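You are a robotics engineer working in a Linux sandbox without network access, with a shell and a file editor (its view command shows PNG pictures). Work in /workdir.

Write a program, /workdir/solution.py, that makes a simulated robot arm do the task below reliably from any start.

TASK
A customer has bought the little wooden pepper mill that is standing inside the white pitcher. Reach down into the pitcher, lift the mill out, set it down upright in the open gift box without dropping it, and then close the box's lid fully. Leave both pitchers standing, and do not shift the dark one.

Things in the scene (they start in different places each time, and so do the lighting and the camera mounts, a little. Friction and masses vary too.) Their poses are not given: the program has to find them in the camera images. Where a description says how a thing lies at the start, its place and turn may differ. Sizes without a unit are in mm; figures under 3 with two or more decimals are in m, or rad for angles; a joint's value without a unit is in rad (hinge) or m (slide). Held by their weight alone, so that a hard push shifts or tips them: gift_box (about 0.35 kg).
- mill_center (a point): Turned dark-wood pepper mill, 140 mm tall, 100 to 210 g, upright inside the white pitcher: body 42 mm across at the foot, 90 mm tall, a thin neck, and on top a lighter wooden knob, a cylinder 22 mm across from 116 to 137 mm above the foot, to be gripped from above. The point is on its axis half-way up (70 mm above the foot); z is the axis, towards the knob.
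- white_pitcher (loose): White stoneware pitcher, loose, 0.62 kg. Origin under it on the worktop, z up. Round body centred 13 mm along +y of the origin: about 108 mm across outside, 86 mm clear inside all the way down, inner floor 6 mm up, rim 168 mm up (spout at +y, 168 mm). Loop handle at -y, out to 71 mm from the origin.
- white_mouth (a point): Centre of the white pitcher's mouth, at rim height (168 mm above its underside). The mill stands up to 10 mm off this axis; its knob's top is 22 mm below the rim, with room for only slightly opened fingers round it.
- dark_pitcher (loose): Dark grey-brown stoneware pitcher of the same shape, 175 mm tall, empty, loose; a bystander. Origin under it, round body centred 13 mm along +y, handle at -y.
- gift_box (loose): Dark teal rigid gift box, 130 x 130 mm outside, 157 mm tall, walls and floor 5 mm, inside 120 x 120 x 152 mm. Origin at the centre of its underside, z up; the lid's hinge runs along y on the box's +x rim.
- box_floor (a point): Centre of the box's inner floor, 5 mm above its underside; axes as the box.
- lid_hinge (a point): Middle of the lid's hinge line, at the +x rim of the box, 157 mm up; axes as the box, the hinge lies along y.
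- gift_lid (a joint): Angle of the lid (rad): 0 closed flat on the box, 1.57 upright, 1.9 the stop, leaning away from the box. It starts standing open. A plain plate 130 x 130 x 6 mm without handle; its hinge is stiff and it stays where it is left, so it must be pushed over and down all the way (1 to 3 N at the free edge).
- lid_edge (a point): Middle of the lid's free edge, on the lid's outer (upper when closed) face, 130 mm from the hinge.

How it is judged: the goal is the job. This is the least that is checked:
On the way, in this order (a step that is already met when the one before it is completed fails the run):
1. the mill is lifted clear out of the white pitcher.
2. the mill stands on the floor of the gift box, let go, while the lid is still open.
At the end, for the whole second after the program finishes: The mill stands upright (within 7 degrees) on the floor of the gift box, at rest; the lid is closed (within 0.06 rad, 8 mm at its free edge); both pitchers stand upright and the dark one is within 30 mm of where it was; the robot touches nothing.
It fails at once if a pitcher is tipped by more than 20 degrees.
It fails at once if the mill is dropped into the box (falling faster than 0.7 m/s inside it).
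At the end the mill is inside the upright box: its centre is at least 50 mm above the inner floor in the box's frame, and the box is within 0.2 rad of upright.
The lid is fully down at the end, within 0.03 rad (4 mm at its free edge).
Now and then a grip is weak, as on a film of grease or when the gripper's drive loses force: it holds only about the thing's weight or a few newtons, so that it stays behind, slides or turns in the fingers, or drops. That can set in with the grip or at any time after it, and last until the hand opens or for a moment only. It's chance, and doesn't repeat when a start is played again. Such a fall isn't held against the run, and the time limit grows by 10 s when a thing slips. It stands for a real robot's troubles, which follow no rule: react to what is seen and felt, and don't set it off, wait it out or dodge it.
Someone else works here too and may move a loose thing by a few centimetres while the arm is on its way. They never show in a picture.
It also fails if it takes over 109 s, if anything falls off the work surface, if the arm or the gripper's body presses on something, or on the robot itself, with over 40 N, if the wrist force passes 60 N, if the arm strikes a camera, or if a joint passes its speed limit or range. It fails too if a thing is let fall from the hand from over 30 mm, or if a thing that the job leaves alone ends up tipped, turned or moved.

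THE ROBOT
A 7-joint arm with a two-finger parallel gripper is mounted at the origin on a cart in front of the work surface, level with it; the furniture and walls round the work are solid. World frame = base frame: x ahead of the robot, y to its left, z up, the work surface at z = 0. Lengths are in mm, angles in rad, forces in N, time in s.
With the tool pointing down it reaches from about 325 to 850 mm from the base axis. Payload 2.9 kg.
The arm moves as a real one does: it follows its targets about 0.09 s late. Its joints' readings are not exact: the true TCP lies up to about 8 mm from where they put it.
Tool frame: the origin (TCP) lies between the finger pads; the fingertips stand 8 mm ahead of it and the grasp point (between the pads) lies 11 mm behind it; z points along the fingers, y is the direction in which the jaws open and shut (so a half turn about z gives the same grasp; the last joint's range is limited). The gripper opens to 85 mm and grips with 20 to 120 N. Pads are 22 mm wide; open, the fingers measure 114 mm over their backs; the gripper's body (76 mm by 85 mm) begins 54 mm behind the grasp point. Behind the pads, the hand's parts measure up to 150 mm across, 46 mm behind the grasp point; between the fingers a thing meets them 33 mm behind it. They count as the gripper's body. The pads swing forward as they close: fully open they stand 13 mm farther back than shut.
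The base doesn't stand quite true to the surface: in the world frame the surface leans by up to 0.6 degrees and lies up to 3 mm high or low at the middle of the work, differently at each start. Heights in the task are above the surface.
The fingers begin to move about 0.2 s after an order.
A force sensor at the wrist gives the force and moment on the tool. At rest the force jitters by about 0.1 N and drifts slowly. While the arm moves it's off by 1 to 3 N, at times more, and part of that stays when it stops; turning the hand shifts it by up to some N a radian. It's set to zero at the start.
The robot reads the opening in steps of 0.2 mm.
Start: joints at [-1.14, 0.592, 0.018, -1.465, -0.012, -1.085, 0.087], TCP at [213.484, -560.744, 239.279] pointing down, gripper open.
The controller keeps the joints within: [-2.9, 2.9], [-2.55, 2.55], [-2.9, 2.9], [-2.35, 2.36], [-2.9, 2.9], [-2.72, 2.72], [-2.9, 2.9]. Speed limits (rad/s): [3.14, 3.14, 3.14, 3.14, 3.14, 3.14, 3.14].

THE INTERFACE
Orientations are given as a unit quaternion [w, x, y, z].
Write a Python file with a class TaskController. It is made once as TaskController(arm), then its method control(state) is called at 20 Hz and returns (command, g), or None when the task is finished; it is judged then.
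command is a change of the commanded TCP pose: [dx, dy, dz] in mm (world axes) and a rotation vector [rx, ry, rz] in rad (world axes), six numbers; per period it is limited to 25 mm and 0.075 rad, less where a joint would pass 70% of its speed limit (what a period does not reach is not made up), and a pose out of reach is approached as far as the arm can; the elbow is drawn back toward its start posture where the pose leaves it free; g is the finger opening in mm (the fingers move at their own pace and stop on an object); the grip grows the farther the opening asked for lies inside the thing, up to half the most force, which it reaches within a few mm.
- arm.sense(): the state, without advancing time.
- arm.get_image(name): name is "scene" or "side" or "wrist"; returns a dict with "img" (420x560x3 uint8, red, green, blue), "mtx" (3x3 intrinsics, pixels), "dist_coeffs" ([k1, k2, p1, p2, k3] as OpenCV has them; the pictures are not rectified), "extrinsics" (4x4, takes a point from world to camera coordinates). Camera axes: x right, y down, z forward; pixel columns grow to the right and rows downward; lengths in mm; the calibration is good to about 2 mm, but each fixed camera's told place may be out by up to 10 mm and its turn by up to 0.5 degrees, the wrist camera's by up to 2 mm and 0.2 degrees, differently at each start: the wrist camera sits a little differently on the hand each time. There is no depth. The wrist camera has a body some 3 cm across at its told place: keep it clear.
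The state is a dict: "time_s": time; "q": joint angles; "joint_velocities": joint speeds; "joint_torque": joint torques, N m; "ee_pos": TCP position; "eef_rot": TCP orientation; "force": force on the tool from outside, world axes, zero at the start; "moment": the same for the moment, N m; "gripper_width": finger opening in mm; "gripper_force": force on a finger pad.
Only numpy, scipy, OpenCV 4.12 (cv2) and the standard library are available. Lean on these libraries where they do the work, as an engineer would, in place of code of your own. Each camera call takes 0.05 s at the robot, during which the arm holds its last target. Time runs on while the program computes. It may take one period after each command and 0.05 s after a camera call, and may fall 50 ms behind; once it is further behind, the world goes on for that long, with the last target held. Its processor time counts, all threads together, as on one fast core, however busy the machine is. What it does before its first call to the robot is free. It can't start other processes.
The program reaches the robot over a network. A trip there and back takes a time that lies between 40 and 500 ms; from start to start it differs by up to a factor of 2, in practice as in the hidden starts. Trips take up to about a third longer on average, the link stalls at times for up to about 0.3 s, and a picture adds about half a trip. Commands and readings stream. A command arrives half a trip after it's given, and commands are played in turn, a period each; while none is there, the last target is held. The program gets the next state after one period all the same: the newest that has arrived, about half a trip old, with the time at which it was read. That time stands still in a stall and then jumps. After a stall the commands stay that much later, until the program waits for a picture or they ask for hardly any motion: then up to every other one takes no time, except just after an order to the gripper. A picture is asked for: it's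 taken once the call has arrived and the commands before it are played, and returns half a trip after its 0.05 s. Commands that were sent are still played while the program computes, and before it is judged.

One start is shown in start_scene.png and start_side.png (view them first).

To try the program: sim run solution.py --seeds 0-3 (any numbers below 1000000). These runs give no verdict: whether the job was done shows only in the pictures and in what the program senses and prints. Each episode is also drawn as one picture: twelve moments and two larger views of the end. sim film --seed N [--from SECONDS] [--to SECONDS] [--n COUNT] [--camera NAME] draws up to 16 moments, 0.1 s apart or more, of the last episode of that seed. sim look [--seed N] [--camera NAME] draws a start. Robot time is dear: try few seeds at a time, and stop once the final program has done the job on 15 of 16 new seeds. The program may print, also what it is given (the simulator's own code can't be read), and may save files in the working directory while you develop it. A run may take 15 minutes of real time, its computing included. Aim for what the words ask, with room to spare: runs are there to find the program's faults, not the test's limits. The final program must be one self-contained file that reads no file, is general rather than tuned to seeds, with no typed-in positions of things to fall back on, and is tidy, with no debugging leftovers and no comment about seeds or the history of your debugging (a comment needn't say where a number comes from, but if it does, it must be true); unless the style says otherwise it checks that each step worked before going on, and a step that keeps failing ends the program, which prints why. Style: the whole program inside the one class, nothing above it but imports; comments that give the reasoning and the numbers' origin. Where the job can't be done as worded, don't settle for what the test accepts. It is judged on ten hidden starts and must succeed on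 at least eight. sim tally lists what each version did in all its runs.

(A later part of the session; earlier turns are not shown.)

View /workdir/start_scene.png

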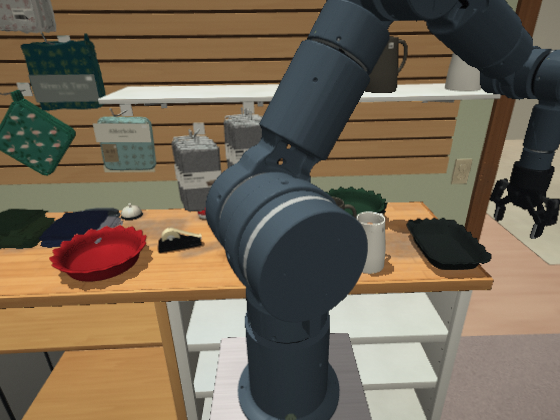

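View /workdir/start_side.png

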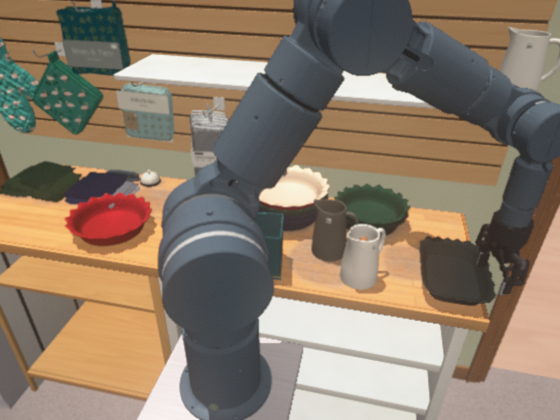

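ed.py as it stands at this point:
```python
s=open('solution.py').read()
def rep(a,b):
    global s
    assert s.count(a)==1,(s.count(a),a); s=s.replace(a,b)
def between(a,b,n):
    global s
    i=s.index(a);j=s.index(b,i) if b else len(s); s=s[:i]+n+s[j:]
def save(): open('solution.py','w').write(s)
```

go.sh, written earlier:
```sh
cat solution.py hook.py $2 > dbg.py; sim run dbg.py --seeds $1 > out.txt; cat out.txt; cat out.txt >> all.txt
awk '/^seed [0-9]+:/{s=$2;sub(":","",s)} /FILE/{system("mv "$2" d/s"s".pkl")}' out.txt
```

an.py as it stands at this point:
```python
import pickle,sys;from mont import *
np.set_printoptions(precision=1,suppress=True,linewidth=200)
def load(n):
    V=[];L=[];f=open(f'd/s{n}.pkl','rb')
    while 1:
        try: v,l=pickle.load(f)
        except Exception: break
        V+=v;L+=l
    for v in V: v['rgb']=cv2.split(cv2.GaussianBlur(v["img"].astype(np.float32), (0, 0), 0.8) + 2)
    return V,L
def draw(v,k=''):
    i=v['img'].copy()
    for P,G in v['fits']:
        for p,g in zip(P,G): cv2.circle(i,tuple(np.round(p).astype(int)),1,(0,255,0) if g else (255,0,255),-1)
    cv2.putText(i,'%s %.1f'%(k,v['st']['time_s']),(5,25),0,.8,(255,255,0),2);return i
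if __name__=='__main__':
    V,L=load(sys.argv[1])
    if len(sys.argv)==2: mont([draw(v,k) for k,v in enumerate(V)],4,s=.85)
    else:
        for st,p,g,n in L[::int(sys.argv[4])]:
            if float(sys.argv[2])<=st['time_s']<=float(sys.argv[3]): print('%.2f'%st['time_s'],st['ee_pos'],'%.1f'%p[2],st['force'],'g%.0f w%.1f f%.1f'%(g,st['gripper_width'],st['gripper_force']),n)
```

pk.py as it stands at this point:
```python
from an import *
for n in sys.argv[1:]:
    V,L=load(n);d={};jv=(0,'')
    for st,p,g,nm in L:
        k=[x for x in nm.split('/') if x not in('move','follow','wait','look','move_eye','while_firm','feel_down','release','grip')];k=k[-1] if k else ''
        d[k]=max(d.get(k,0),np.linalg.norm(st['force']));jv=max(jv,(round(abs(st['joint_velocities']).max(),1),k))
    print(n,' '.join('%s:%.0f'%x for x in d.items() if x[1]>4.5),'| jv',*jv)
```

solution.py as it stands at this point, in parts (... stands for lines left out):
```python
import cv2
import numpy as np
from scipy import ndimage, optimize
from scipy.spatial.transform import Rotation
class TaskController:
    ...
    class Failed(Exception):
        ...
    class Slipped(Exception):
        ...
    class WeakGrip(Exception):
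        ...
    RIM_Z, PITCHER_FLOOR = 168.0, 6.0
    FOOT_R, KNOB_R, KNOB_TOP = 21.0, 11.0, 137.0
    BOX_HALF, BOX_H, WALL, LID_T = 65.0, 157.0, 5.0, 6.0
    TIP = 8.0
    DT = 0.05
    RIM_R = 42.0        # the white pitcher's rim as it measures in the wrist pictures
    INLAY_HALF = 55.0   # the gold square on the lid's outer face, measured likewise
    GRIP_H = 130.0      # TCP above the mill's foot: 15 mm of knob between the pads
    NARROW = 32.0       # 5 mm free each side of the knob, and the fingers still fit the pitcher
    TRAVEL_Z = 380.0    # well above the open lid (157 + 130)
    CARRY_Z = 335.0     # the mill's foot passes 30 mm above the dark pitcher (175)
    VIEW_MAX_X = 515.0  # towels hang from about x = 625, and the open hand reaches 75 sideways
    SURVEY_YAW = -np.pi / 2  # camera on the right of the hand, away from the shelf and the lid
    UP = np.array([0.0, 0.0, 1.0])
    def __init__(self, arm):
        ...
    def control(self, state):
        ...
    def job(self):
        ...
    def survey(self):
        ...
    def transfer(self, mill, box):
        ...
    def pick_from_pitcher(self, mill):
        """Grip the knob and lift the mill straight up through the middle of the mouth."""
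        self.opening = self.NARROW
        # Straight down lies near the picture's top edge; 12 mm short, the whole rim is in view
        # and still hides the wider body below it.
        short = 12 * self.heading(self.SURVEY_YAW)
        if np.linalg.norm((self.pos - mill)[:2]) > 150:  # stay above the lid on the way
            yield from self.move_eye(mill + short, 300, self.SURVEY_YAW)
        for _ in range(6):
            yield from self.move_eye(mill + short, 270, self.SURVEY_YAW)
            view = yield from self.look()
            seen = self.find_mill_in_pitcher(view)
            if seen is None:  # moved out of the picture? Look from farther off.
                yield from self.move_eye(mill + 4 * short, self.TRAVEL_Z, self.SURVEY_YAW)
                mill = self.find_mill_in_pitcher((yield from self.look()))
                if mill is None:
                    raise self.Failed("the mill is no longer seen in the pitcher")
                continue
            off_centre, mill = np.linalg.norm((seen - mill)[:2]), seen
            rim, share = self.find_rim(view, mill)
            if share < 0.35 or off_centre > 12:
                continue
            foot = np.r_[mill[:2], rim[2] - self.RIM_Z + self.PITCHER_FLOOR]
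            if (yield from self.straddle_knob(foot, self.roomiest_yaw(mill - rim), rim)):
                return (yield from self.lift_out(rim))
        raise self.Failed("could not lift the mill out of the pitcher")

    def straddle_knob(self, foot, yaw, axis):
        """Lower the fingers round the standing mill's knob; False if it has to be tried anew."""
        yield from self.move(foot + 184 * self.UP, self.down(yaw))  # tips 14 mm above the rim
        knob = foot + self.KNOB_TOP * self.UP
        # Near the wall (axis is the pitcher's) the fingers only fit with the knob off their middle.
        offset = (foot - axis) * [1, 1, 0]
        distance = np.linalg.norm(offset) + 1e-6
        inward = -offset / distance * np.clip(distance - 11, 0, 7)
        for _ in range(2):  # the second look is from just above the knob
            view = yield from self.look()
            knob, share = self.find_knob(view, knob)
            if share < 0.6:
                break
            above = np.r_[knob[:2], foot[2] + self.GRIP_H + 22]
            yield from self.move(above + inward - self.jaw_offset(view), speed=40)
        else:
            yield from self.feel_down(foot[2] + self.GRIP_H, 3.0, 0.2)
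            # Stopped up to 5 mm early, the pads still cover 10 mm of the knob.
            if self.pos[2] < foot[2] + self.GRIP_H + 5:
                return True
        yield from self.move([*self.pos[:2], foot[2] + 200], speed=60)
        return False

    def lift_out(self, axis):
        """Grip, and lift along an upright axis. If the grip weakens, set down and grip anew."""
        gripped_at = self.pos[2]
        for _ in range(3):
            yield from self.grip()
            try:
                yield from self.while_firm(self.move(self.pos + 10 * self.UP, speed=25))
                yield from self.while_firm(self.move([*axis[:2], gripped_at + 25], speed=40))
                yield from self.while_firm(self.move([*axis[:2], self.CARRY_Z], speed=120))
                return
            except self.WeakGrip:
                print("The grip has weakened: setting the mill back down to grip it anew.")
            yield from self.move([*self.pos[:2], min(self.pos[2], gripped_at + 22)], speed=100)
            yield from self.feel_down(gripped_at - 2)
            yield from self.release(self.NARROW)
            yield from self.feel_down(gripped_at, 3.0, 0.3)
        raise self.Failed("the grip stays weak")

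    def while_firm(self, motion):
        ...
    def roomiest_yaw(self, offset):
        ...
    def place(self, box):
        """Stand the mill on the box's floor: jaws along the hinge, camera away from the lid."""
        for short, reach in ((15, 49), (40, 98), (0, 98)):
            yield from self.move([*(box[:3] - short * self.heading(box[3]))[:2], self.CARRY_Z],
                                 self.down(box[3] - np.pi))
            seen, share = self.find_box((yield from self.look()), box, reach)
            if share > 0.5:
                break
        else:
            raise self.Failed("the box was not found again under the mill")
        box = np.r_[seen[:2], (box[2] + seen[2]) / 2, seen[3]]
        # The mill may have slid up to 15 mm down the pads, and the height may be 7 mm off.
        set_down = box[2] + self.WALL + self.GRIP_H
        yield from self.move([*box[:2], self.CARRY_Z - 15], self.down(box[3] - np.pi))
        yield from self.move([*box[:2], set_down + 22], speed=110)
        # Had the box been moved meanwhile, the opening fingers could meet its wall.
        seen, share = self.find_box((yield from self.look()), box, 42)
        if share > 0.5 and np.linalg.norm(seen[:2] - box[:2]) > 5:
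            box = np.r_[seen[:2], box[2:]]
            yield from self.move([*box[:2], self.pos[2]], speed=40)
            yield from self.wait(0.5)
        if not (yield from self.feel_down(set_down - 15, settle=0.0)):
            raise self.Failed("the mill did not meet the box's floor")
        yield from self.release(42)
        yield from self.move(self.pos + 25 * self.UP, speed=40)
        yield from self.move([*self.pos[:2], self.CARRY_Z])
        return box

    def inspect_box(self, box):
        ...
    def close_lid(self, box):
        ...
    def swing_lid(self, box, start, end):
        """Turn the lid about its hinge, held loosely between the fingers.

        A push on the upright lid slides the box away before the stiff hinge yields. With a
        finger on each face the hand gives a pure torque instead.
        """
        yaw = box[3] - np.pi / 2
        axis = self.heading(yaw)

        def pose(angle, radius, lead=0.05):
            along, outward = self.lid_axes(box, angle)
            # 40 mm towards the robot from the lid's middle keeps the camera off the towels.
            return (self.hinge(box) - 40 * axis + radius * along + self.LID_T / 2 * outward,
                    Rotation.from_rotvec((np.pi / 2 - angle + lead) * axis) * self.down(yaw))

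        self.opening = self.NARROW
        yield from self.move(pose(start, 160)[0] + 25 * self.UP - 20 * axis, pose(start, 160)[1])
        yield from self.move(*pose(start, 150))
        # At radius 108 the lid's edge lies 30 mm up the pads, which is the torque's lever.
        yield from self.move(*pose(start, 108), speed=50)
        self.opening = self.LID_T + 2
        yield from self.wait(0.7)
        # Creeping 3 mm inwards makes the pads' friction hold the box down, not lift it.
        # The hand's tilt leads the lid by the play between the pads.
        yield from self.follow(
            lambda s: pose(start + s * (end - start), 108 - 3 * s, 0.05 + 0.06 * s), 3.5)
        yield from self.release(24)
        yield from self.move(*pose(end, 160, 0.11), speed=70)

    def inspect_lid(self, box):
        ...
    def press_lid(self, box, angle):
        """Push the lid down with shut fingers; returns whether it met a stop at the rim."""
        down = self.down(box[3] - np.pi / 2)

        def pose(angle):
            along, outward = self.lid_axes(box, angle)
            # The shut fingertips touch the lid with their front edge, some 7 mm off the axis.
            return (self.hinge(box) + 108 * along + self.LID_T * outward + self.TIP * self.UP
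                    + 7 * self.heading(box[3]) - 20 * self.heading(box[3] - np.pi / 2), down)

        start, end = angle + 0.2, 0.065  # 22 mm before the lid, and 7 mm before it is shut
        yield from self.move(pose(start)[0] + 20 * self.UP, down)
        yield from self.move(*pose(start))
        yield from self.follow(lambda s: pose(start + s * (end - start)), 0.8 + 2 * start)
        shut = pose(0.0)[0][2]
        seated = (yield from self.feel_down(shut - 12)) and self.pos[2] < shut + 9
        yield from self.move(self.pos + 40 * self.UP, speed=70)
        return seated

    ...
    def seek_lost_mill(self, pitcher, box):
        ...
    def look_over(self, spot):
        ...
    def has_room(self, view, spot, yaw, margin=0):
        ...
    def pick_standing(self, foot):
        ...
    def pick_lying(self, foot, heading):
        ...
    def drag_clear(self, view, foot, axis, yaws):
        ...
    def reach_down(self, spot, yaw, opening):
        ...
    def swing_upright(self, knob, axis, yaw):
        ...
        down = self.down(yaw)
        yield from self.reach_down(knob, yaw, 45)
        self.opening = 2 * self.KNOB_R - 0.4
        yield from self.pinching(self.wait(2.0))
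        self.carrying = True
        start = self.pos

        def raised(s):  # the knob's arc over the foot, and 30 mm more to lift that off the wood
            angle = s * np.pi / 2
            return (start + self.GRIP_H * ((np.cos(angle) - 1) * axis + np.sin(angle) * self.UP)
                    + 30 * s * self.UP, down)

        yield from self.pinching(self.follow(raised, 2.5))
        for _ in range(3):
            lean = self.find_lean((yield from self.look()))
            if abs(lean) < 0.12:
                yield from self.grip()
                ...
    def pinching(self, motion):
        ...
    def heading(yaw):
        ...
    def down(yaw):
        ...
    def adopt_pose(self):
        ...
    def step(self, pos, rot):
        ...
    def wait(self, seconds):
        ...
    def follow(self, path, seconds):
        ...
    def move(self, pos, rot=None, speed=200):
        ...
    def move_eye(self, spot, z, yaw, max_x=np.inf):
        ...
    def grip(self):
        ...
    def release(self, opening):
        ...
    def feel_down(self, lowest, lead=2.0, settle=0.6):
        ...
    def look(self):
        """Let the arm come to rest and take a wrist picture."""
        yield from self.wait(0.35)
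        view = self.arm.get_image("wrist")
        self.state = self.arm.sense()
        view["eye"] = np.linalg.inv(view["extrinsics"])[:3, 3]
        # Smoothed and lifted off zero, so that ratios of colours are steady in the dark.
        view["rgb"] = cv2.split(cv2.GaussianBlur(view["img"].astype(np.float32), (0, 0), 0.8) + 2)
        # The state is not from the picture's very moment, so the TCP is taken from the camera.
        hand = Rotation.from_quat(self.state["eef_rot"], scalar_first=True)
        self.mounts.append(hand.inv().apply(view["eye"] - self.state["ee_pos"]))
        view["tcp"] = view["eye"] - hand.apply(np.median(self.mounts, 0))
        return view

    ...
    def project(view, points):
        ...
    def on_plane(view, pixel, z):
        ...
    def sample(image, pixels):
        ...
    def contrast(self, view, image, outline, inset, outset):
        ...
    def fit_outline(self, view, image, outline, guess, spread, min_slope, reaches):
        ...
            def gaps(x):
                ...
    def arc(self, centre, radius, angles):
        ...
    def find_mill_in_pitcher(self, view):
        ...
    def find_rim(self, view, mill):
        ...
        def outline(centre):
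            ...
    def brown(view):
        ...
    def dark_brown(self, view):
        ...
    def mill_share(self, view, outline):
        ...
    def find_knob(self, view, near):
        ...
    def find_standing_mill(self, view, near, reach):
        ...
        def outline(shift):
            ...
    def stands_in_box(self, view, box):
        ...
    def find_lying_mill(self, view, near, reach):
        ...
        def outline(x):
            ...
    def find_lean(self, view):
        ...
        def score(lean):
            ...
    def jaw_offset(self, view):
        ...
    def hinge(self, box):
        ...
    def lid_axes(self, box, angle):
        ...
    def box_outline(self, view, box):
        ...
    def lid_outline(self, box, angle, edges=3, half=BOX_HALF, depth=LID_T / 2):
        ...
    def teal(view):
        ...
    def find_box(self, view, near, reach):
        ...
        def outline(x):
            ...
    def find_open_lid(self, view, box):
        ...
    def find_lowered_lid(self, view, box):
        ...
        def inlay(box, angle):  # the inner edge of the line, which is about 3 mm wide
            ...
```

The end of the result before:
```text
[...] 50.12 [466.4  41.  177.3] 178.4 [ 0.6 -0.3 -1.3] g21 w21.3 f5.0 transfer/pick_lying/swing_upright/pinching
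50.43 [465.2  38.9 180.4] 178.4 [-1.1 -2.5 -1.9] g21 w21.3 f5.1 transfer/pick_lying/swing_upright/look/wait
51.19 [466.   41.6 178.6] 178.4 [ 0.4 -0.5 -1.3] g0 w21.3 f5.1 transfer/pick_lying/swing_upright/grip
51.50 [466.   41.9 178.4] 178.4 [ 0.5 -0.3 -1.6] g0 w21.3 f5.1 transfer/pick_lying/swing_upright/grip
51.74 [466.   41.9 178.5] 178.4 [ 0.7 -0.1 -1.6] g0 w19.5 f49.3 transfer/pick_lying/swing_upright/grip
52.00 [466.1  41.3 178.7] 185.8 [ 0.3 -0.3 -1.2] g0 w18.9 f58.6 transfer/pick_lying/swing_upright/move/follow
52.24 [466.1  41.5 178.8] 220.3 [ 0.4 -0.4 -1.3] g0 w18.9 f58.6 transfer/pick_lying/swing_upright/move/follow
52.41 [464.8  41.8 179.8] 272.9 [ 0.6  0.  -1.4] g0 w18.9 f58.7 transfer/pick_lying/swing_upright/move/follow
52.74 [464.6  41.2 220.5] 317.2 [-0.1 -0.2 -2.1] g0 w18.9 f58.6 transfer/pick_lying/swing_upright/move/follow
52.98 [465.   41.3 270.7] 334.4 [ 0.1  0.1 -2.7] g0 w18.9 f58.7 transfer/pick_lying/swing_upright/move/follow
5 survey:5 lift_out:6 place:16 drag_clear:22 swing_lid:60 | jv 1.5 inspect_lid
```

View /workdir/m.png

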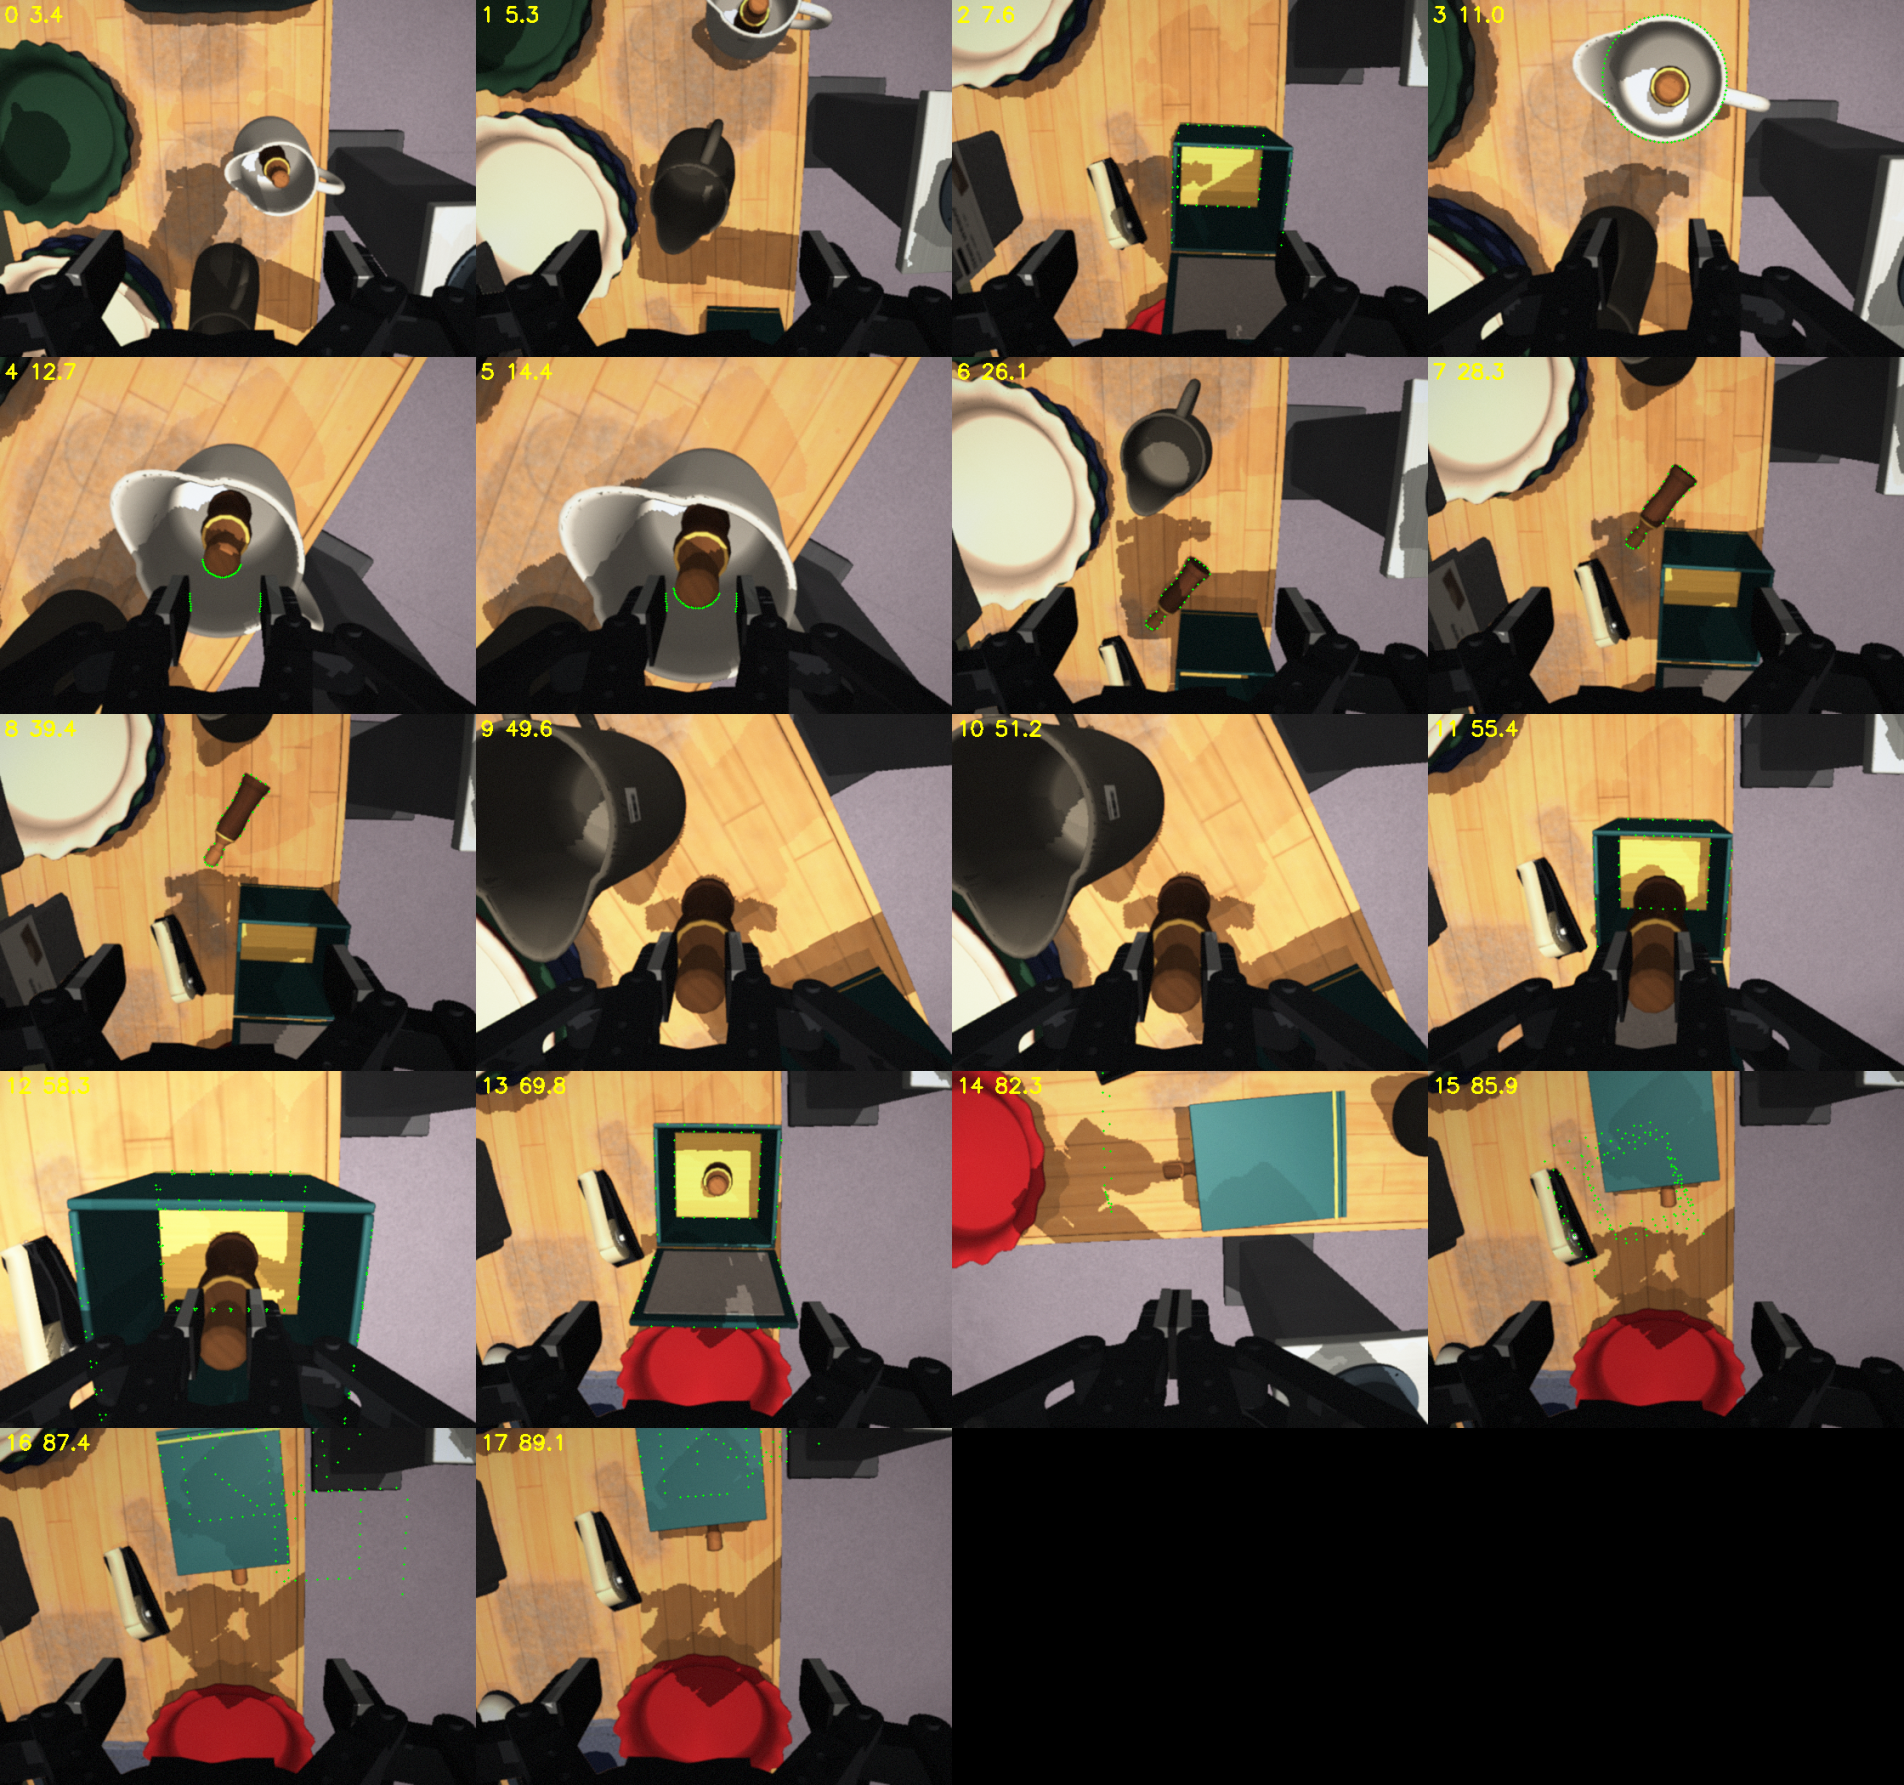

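```bash
cd /workdir; cp d/s5.pkl d/s5c.pkl; cat > tr.py <<'E'
from an import *
V,L=load(sys.argv[1])
for st,p,g,n in L[::int(sys.argv[3])]:
    if sys.argv[2] in n: print('%.2f'%st['time_s'],st['ee_pos'],p,st['force'],'w%.1f f%.1f'%(st['gripper_width'],st['gripper_force']),np.degrees(st['q']))
E
python3 tr.py 5 swing_lid 3; sim film --seed 5 --from 72.3 --to 78.3 --n 16 --camera wrist; cp pics/$(ls -t pics | sed -n 1p) m.png
```

View /workdir/m.png

```text
69.92 [440.4 307.9 380.6] [440.6 321.8 380. ] [ 0.4 -0.6  0.4] w85.0 f0.0 [ 41.4  21.7  -2.1 -81.1   0.8 -77.1 130.8]
70.03 [440.4 308.  380.6] [440.  322.2 379.6] [ 0.3 -0.4  0.2] w85.0 f0.0 [ 41.4  21.7  -2.1 -81.1   0.8 -77.1 130.8]
70.24 [440.4 307.9 380.5] [438.4 323.5 378.6] [ 0.4 -0.5  0.3] w85.0 f0.0 [ 41.4  21.7  -2.1 -81.1   0.8 -77.1 130.8]
70.39 [440.4 307.9 380.6] [435.5 325.9 376.8] [ 0.3 -0.7  0.2] w85.0 f0.0 [ 41.4  21.7  -2.1 -81.1   0.8 -77.1 130.8]
70.55 [439.9 309.5 380.4] [431.1 329.4 374.1] [ 0.3 -0.5  0.7] w72.8 f0.0 [ 41.4  21.7  -1.9 -81.1   0.7 -77.1 130.4]
70.66 [439.2 310.7 379.8] [425.5 333.9 370.5] [ 0.8 -0.6  1.4] w57.3 f0.0 [ 41.4  21.7  -1.6 -81.2   0.6 -77.1 129.3]
70.79 [435.9 312.5 376.9] [418.9 339.3 366.4] [ 0.3 -0.5  0.1] w37.0 f0.0 [ 41.4  21.7  -1.1 -81.6   0.4 -77.1 127. ]
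71.00 [429.9 318.  372.2] [411.6 345.1 361.8] [0.8 0.7 0.9] w32.0 f0.0 [ 41.4  21.7   0.3 -82.2  -0.2 -77.1 120.9]
71.14 [424.5 322.5 367.9] [404.1 351.2 357.1] [-0.2  0.1  0.4] w32.0 f0.0 [ 41.4  21.7   1.5 -82.8  -0.8 -77.1 115.2]
71.31 [417.1 328.1 362. ] [396.8 357.  352.6] [ 0.3 -0.1  0.2] w32.0 f0.0 [ 41.4  21.7   3.1 -83.7  -1.6 -77.1 107.2]
71.45 [410.4 332.3 357. ] [390.2 362.4 348.4] [1.3 0.7 1.3] w32.0 f0.0 [ 41.4  21.6   4.6 -84.5  -2.4 -77.1  99.6]
71.59 [404.  335.7 353.2] [384.6 366.9 344.9] [-0.3 -0.1  0. ] w32.0 f0.0 [ 41.4  21.5   6.  -85.4  -3.3 -77.1  91.7]
71.76 [396.2 339.2 348.2] [380.2 370.4 342.2] [ 1.2 -0.8  1.1] w32.0 f0.0 [ 41.6  21.4   7.5 -86.4  -4.4 -77.1  82.7]
71.89 [389.1 342.7 344.7] [377.3 372.7 340.3] [1.  0.1 0.2] w32.0 f0.0 [ 42.   21.3   8.5 -87.2  -5.1 -77.1  76.1]
72.04 [383.5 347.6 341. ] [375.7 374.  339.3] [-0.5 -1.   0.4] w32.0 f0.0 [ 42.5  21.3   9.4 -88.   -5.8 -76.7  69.6]
72.15 [379.9 350.3 338.8] [375.1 374.5 339. ] [-0.1 -0.3  1.6] w32.0 f0.0 [ 42.9  21.2   9.7 -88.4  -6.2 -76.5  65.7]
72.36 [375.6 353.8 336.5] [375.3 374.5 338.7] [ 0.4 -0.9  1.1] w32.0 f0.0 [ 43.6  21.2   9.9 -88.9  -6.7 -76.2  60.7]
72.49 [373.5 357.7 335.7] [381.4 373.8 327.9] [ 0.  -0.8  0.6] w32.0 f0.0 [ 44.1  21.2   9.9 -89.   -6.8 -75.9  58.6]
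72.64 [372.4 360.8 335.9] [391.8 372.6 309.8] [-1.2 -0.2  0.4] w32.0 f0.0 [ 44.7  21.2   9.6 -89.   -6.8 -75.5  57.4]
72.78 [373.7 358.5 337.5] [395.  372.2 304.1] [-0.4 -1.3  0.5] w32.0 f0.0 [ 45.1  21.1   8.8 -89.   -6.8 -75.4  57. ]
72.93 [377.6 358.4 337.7] [395.  371.9 302.4] [-1.  -1.6  1.3] w32.0 f0.0 [ 45.4  21.1   8.1 -89.   -6.8 -74.7  56.6]
73.08 [387.8 362.  323.5] [394.9 370.7 294.1] [-0.5 -0.7  0.5] w32.0 f0.0 [ 45.4  22.6   7.2 -89.   -6.6 -72.5  55.8]
73.25 [392.6 360.2 302.6] [394.9 368.7 281. ] [ 0.8 -1.1 -1.4] w32.0 f0.0 [ 45.4  24.7   6.6 -89.3  -6.5 -71.1  55.1]
73.41 [395.  357.5 302.6] [394.8 366.9 269. ] [-0.7 -0.4  0.6] w32.0 f0.0 [ 45.4  24.7   6.  -89.3  -6.3 -70.9  54.9]
73.56 [397.5 355.6 299.4] [394.8 366.  263.1] [ 0.2 -0.9  1.6] w32.0 f0.0 [ 45.5  24.8   5.3 -89.7  -6.1 -69.9  54.7]
73.70 [398.4 357.9 290.1] [394.7 365.9 262.5] [-1.9  7.8 41.8] w32.0 f20.6 [ 46.   25.4   4.7 -90.4  -6.  -68.1  54.5]
73.83 [398.9 357.2 279.4] [394.7 365.9 262.5] [ 1.   4.1 21.7] w32.0 f9.8 [ 46.3  26.    4.2 -91.3  -5.9 -66.5  54.3]
74.01 [394.6 350.6 263.4] [394.7 365.9 262.5] [-0.2 -0.5  0.3] w32.0 f0.0 [ 46.7  27.    3.4 -92.6  -5.6 -65.2  54.1]
74.15 [394.1 350.8 262. ] [394.7 365.9 262.5] [ 0.5 -1.1  0.7] w32.0 f0.2 [ 47.   27.1   3.1 -92.6  -5.4 -65.   54. ]
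74.30 [393.3 350.5 262.3] [394.7 365.9 262.5] [ 0.1 -1.1  0.5] w28.5 f0.1 [ 47.3  27.1   2.7 -92.6  -5.3 -65.   53.8]
74.46 [392.7 350.2 261.4] [394.7 365.9 262.6] [1.5 0.8 3.6] w8.6 f19.8 [ 47.6  27.3   2.4 -92.6  -5.1 -65.   53.5]
74.58 [392.5 349.8 261. ] [394.7 365.6 262.6] [ 0.3 -1.5 -0. ] w8.2 f13.5 [ 47.7  27.4   2.1 -92.5  -5.  -65.   53.6]
74.75 [393.5 351.  261.8] [394.7 364.8 262.7] [-0.3 -1.3 -0.4] w8.2 f12.6 [ 48.   27.5   1.8 -92.2  -4.8 -65.   53.4]
74.87 [393.9 351.5 262.2] [394.6 363.2 262.9] [ 0.  -1.1 -0.2] w8.2 f12.1 [ 48.1  27.5   1.5 -92.   -4.7 -65.   53.3]
75.05 [393.8 351.5 262.4] [394.5 360.7 263.2] [-0.  -1.   0.4] w8.2 f12.0 [ 48.3  27.6   1.3 -91.9  -4.5 -65.   53.1]
75.20 [394.2 351.7 262.4] [394.4 357.3 263.5] [-0.5 -0.7  1. ] w8.2 f12.7 [ 48.4  27.6   1.  -91.9  -4.2 -64.8  52.8]
75.33 [395.5 353.5 261.9] [394.2 352.9 263.7] [-0.9 -0.4  1.4] w8.2 f14.1 [ 48.4  27.6   0.7 -91.9  -3.7 -64.2  52.2]
75.42 [394.6 354.2 260.7] [394.  347.6 263.7] [-0.4  1.4  5.7] w8.2 f17.4 [ 48.4  27.4   0.5 -92.3  -3.2 -63.6  51.7]
75.62 [393.  350.1 261.9] [393.7 341.6 263.3] [-0.3  0.6  5.8] w8.2 f20.4 [ 47.7  26.1   0.  -94.   -1.6 -61.6  49.7]
75.78 [393.2 346.1 263.3] [393.4 335.  262.6] [-0.2  1.4  7.5] w8.2 f23.7 [ 46.7  24.8  -0.4 -95.5   0.2 -59.6  47.5]
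75.93 [393.6 341.7 264.1] [393.2 328.  261.3] [-0.6  1.4 12.2] w8.2 f28.2 [ 45.3  23.3  -0.7 -97.4   2.6 -57.   44.5]
76.08 [393.7 336.6 264.6] [392.9 320.9 259.6] [-0.4  0.2 11.5] w8.2 f32.7 [ 43.5  21.8  -0.9 -99.4   5.4 -54.5  40.9]
76.22 [393.8 330.5 264.8] [392.6 314.  257.3] [-0.3  0.8 12.1] w8.2 f36.4 [  41.1   20.2   -0.9 -101.6    9.2  -51.8   36.1]
76.33 [394.2 325.4 264.7] [392.3 307.3 254.7] [-0.3  0.9 12.3] w8.2 f38.8 [  39.1   19.2   -0.9 -103.2   12.2  -50.1   32.3]
76.48 [395.3 314.9 263.9] [392.  301.3 251.8] [-0.3  2.1 11.9] w8.2 f41.0 [  35.4   17.8   -0.9 -105.6   17.7  -47.7   25.1]
76.70 [394.9 304.1 261.2] [391.8 295.9 248.8] [-0.2  0.1  9.2] w8.2 f40.9 [  29.2   16.4   -0.1 -108.6   26.7  -45.7   13.3]
76.80 [394.6 299.1 259.3] [391.6 291.3 245.9] [0.3 0.9 8.5] w8.2 f40.2 [  26.1   16.1    0.3 -109.9   31.1  -45.4    7.4]
76.99 [396.7 289.7 256.4] [391.4 287.5 243.2] [-1.1  0.1  2.4] w8.0 f3.9 [  20.    16.1    0.9 -112.    39.5  -45.4   -4.2]
77.12 [400.  283.9 257. ] [391.3 284.5 241. ] [-1.3 -0.4  4.4] w8.0 f3.0 [  16.    16.2    1.3 -113.2   44.8  -46.   -11.8]
77.28 [399.6 277.7 253.2] [391.2 282.4 239.3] [ 0.  -0.2  2.5] w8.0 f1.5 [  11.7   17.3    1.5 -114.4   50.1  -47.6  -19.9]
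77.46 [399.1 272.  248.5] [391.2 281.  238.1] [-0.4 -0.1  2.2] w8.0 f1.3 [   7.8   18.8    1.7 -115.4   54.6  -49.5  -27.3]
77.61 [398.8 268.1 245.1] [391.1 280.2 237.4] [-0.2 -0.4  1.5] w8.0 f0.9 [   5.1   20.1    1.9 -116.1   57.4  -51.   -32.2]
77.73 [398.5 265.7 242.9] [391.1 279.9 237.1] [-0.7 -0.9  1.6] w8.0 f0.7 [   3.4   21.     1.9 -116.5   59.1  -52.1  -35.3]
77.88 [398.  263.9 241. ] [391.1 279.9 237.1] [-0.3 -1.4  1.5] w8.0 f0.3 [   1.9   21.9    2.  -116.8   60.5  -53.1  -38. ]
78.03 [393.9 264.7 238.8] [391.1 279.9 237.1] [-0.6 -1.2  0.4] w8.0 f0.0 [   0.9   22.8    2.3 -117.2   61.4  -54.2  -39.7]
78.18 [392.1 264.9 237.2] [391.1 279.9 237.1] [-0.  -1.5  0.2] w8.0 f0.0 [   0.3   23.3    2.4 -117.3   61.8  -54.7  -40.5]
78.36 [391.2 265.3 237.2] [391.1 279.9 237.1] [-0.3 -1.7  0.5] w8.0 f0.0 [   0.2   23.5    2.4 -117.4   62.   -55.   -40.9]
78.48 [391.  265.6 237.3] [391.1 279.8 237.2] [-0.5 -1.5  0.5] w8.0 f0.0 [   0.2   23.5    2.4 -117.4   62.   -55.   -40.9]
78.62 [390.7 265.8 237.3] [391.  276.1 241.3] [-0.3 -1.5  0.2] w17.7 f0.0 [   0.2   23.5    2.4 -117.4   62.   -55.1  -40.9]
78.80 [390.6 265.9 237.2] [390.5 265.9 252.9] [-0.4 -1.6 -0. ] w23.9 f0.0 [   0.2   23.5    2.4 -117.4   62.   -55.1  -40.9]
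78.95 [390.5 266.  237.2] [390.  253.6 267. ] [-0.3 -1.6 -0.1] w23.9 f0.0 [   0.2   23.6    2.4 -117.4   62.1  -55.2  -40.9]
79.09 [389.6 266.3 237.8] [389.7 245.4 276.4] [ 0.5 -1.1  0.2] w23.9 f0.0 [   0.2   23.6    2.4 -117.4   62.1  -55.4  -40.9]
79.24 [384.2 261.3 240.7] [389.6 243.6 278.4] [-1.  -0.3 -0.6] w23.9 f0.0 [   0.    23.3    1.8 -117.4   61.2  -56.6  -40. ]
picture: /workdir/pics/part_2_5.png
```

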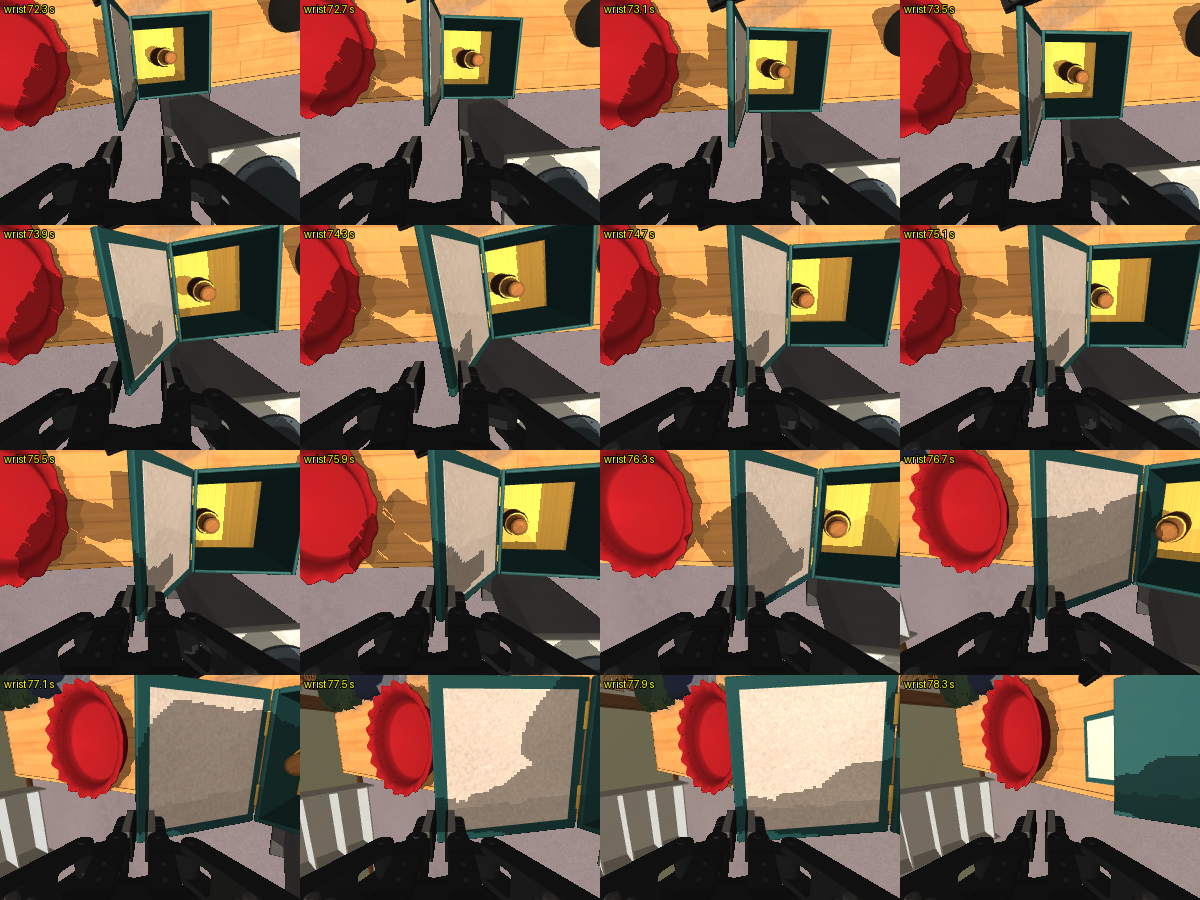

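```bash
cd /workdir; python3 - <<'E'
from an import *
for n in '1b 2b 3b 4b 5b 6b 7b'.split():
    V,L=load(n);e=[]
    for v in V:
        p=[l for l in L if l[0]['time_s']<v['st']['time_s']-.01 and 'look' in l[3]][-1][1];e.append(np.linalg.norm(p-v['st']['ee_pos']))
    print(n,np.array(e),'swing pad %.0f'%max([0]+[l[0]['gripper_force'] for l in L if 'swing' in l[3]]),'carry',np.percentile([l[0]['gripper_force'] for l in L if 'while_firm' in l[3]],[0,50]))
from ed import *
rep('''        self.state = self.arm.sense()
''','''        self.state = self.arm.sense()
        # At rest the arm is within a few mm of its target, unless a command was cut short.
        if np.linalg.norm(self.state["ee_pos"] - self.pos) > 7:
            yield from self.wait(1.0)
            self.adopt_pose()
''')
rep('''        self.opening = self.NARROW
        yield from self.move(pose(start, 160)''','''        self.opening = 42.0
        yield from self.move(pose(start, 160)''')
rep("self.LID_T + 2\n        yield from self.wait(0.7)","self.LID_T + 2\n        yield from self.wait(0.8)")
rep('''        yield from self.follow(
            lambda s: pose(start + s * (end - start), 108 - 3 * s, 0.05 + 0.06 * s), 3.5)
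        yield from self.release(24)
        yield from self.move(*pose(end, 160, 0.11), speed=70)
''','''        for command in self.follow(
                lambda s: pose(start + s * (end - start), 108 - 3 * s, 0.05 + 0.06 * s), 3.5):
            yield command
            if self.state["gripper_force"] > 25:  # jammed: let go before the box is levered over
                break
        yield from self.release(24)
        yield from self.move(self.pos - 55 * self.rot.apply(self.UP), speed=70)
''')
rep("abs(lean) < 0.12:","abs(lean) < 0.17:  # from that little it settles on its foot when let go")
rep('''        def raised(s):  # the knob's arc over the foot, and 30 mm more to lift that off the wood
            angle = s * np.pi / 2
            return (start + self.GRIP_H * ((np.cos(angle) - 1) * axis + np.sin(angle) * self.UP)
                    + 30 * s * self.UP, down)
''','''        def raised(s):  # an arc half-way towards the foot, which ends 30 mm above the wood
            angle = s * np.pi / 2
            return (start + self.GRIP_H / 2 * (np.cos(angle) - 1) * axis
                    + (self.GRIP_H + 30) * np.sin(angle) * self.UP, down)
''')
rep("self.feel_down(set_down - 15, settle=0.0)","self.feel_down(set_down - 15, lead=2.4, settle=0.0)")
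rep("GRIP_H, 3.0, 0.2)","GRIP_H, lead=3.0, settle=0.2)");rep("(gripped_at, 3.0, 0.3)","(gripped_at, lead=3.0, settle=0.3)");rep("- 4, 3.0)","- 4, lead=3.0)")
save()
E
cat > inj.py <<'E'
Hooked=TaskController
class TaskController(Hooked):
    done=False
    def place(s,box):
        if s.done: return (yield from super().place(box))
        s.done=True
        for c,g in super().place(box):
            if s.pos[1]>box[1]-330: s.opening=30
            yield c,s.opening
            if s.state['gripper_width']>25: s.opening=0; s.carrying=False; raise s.Slipped
E
cat > injA.py <<'E'
Hooked=TaskController
class TaskController(Hooked):
    done=False
    def place(s,box):
        if s.done: return (yield from super().place(box))
        s.done=True
        yield from s.move([490,box[1]-180,s.CARRY_Z],s.down(-1.57))
        yield from s.move([490,box[1]-180,142]); yield from s.feel_down(115)
        yield from s.release(36); yield from s.move(s.pos+30*s.UP,speed=30)
        raise s.Slipped
E
sh go.sh 3 injA.py; python3 an.py 3; sh go.sh 2; python3 pk.py 2 3
```

View /workdir/m.png

```text
seed 3: ran (47.25 s, 1.77 s of it while the program computed)
  peaks (forces smoothed over 0.04 s; joint_speed as a share of its limit): {'wrist_N': 17.05, 'joint_speed': 0.42}; upsets: ['gift_box was moved 25 mm at 26.3 s']
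  printed:
    FILE d/r72324954.pkl
    7.8 v2 find_box [508.13 249.11  -4.47   1.47   1.16] 0.92
    11.6 v3 find_rim [ 440.34 -335.9   163.69] 0.73
    13.5 v4 find_knob [ 443.48 -342.87] 1.00
    13.5 v4 jaw_offset [0.39 0.22] 1.00
    15.3 v5 find_knob [ 443.65 -343.23] 0.93
    15.3 v5 jaw_offset [0.55 0.27] 1.00
    20.1 feel 131.7 False [ 444.11 -342.91  131.65] [-0.01  0.22 -0.39]
    31.8 feel 115.0 True [490.    69.08 129.47] [0.67 0.24 7.68]
    The mill has slipped from the fingers.
    36.1 v6 find_lying_mill [ 108.54 -100.88    1.32] 0.39
    36.1 v6 find_lying_mill [588.54 -31.26  18.75] 1.3195784529125125 0.17857142857142858
    36.1 v6 find_standing_mill [455.   -80.38  -2.25] 0.0
    38.7 v7 find_lying_mill [ 1.42 79.39  1.48] 0.57
    38.7 v7 find_lying_mill [481.42 -10.99  18.75] 1.479365235824771 0.42857142857142855
    38.7 v7 find_standing_mill [487.5   34.62  -2.25] 0.4666666666666667
    41.8 v8 find_lying_mill [  14.76 -136.4    -1.57] 0.50
    41.8 v8 find_lying_mill [494.76  93.22  18.75] -1.5738269542734327 0.4642857142857143
    41.8 v8 find_standing_mill [490.    89.62  -2.25] 0.26666666666666666
    45.5 v9 find_lying_mill [-154.95  172.72    1.72] 0.43
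    45.5 v9 find_lying_mill [325.05 -77.66  18.75] 1.7223554976213549 0.32142857142857145
    45.5 v9 find_standing_mill [ 455.   -177.88   -2.25] 0.0
    Stopped: the fallen mill is not where it can be gripped again
seed 3 drawn, picture: /workdir/pics/film_26_3.png
1 run
seed 2: ran (62.83 s, 0.87 s of it while the program computed)
  peaks (forces smoothed over 0.04 s; joint_speed as a share of its limit): {'wrist_N': 15.41, 'joint_speed': 0.38}; upsets: ['gift_box was moved 19 mm at 27.2 s']
  printed:
    FILE d/r66312268.pkl
    7.9 v2 find_box [477.14 251.73  -4.34   1.82   1.2 ] 0.96
    10.8 v3 find_rim [ 483.72 -117.61  165.57] 0.77
    12.6 v4 find_knob [ 485.37 -118.84] 1.00
    12.6 v4 jaw_offset [1.24 0.03] 1.00
    14.3 v5 find_knob [ 485.34 -119.18] 0.97
    14.3 v5 jaw_offset [1.18 0.06] 1.00
    19.3 feel 133.6 False [ 486.52 -119.18  133.33] [ 0.45 -0.27  0.1 ]
    25.3 v6 find_box [477.03 251.08  -3.85   1.82   1.41] 0.90
    28.3 v7 find_box [491.09 243.37  -2.85   2.01   0.81] 0.22
    34.5 feel 115.9 True [477.03 251.08 136.57] [0.16 0.15 2.14]
    38.4 v8 find_box [494.53 240.93  -2.01   1.82   1.2 ] 1.00
    38.4 v8 find_standing_mill [474.53 253.43   2.99] 0.8333333333333334
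    38.4 v8 find_open_lid [1.78] 0.62
    51.2 v9 find_lowered_lid [496.89 247.94  -0.28   1.81   0.75] 0.89
    58.6 feel 157.0 True [485.93 208.81 169.41] [-2.17  0.02  5.87]
    61.2 v10 find_lowered_lid [498.92 240.98  -1.58   1.82  -0.01] 1.00
    Done: the mill stands in the box and the lid is down.
seed 2 drawn, picture: /workdir/pics/film_27_2.png
1 run
2 lift_out:5 place:11 swing_lid:9 inspect_lid:6 press_lid:16 | jv 1.2 survey
3 survey:6 place:18 | jv 1.3 place
Traceback (most recent call last):
  File "<stdin>", line 6, in <module>
IndexError: index -1 is out of bounds for axis 0 with size 0
```

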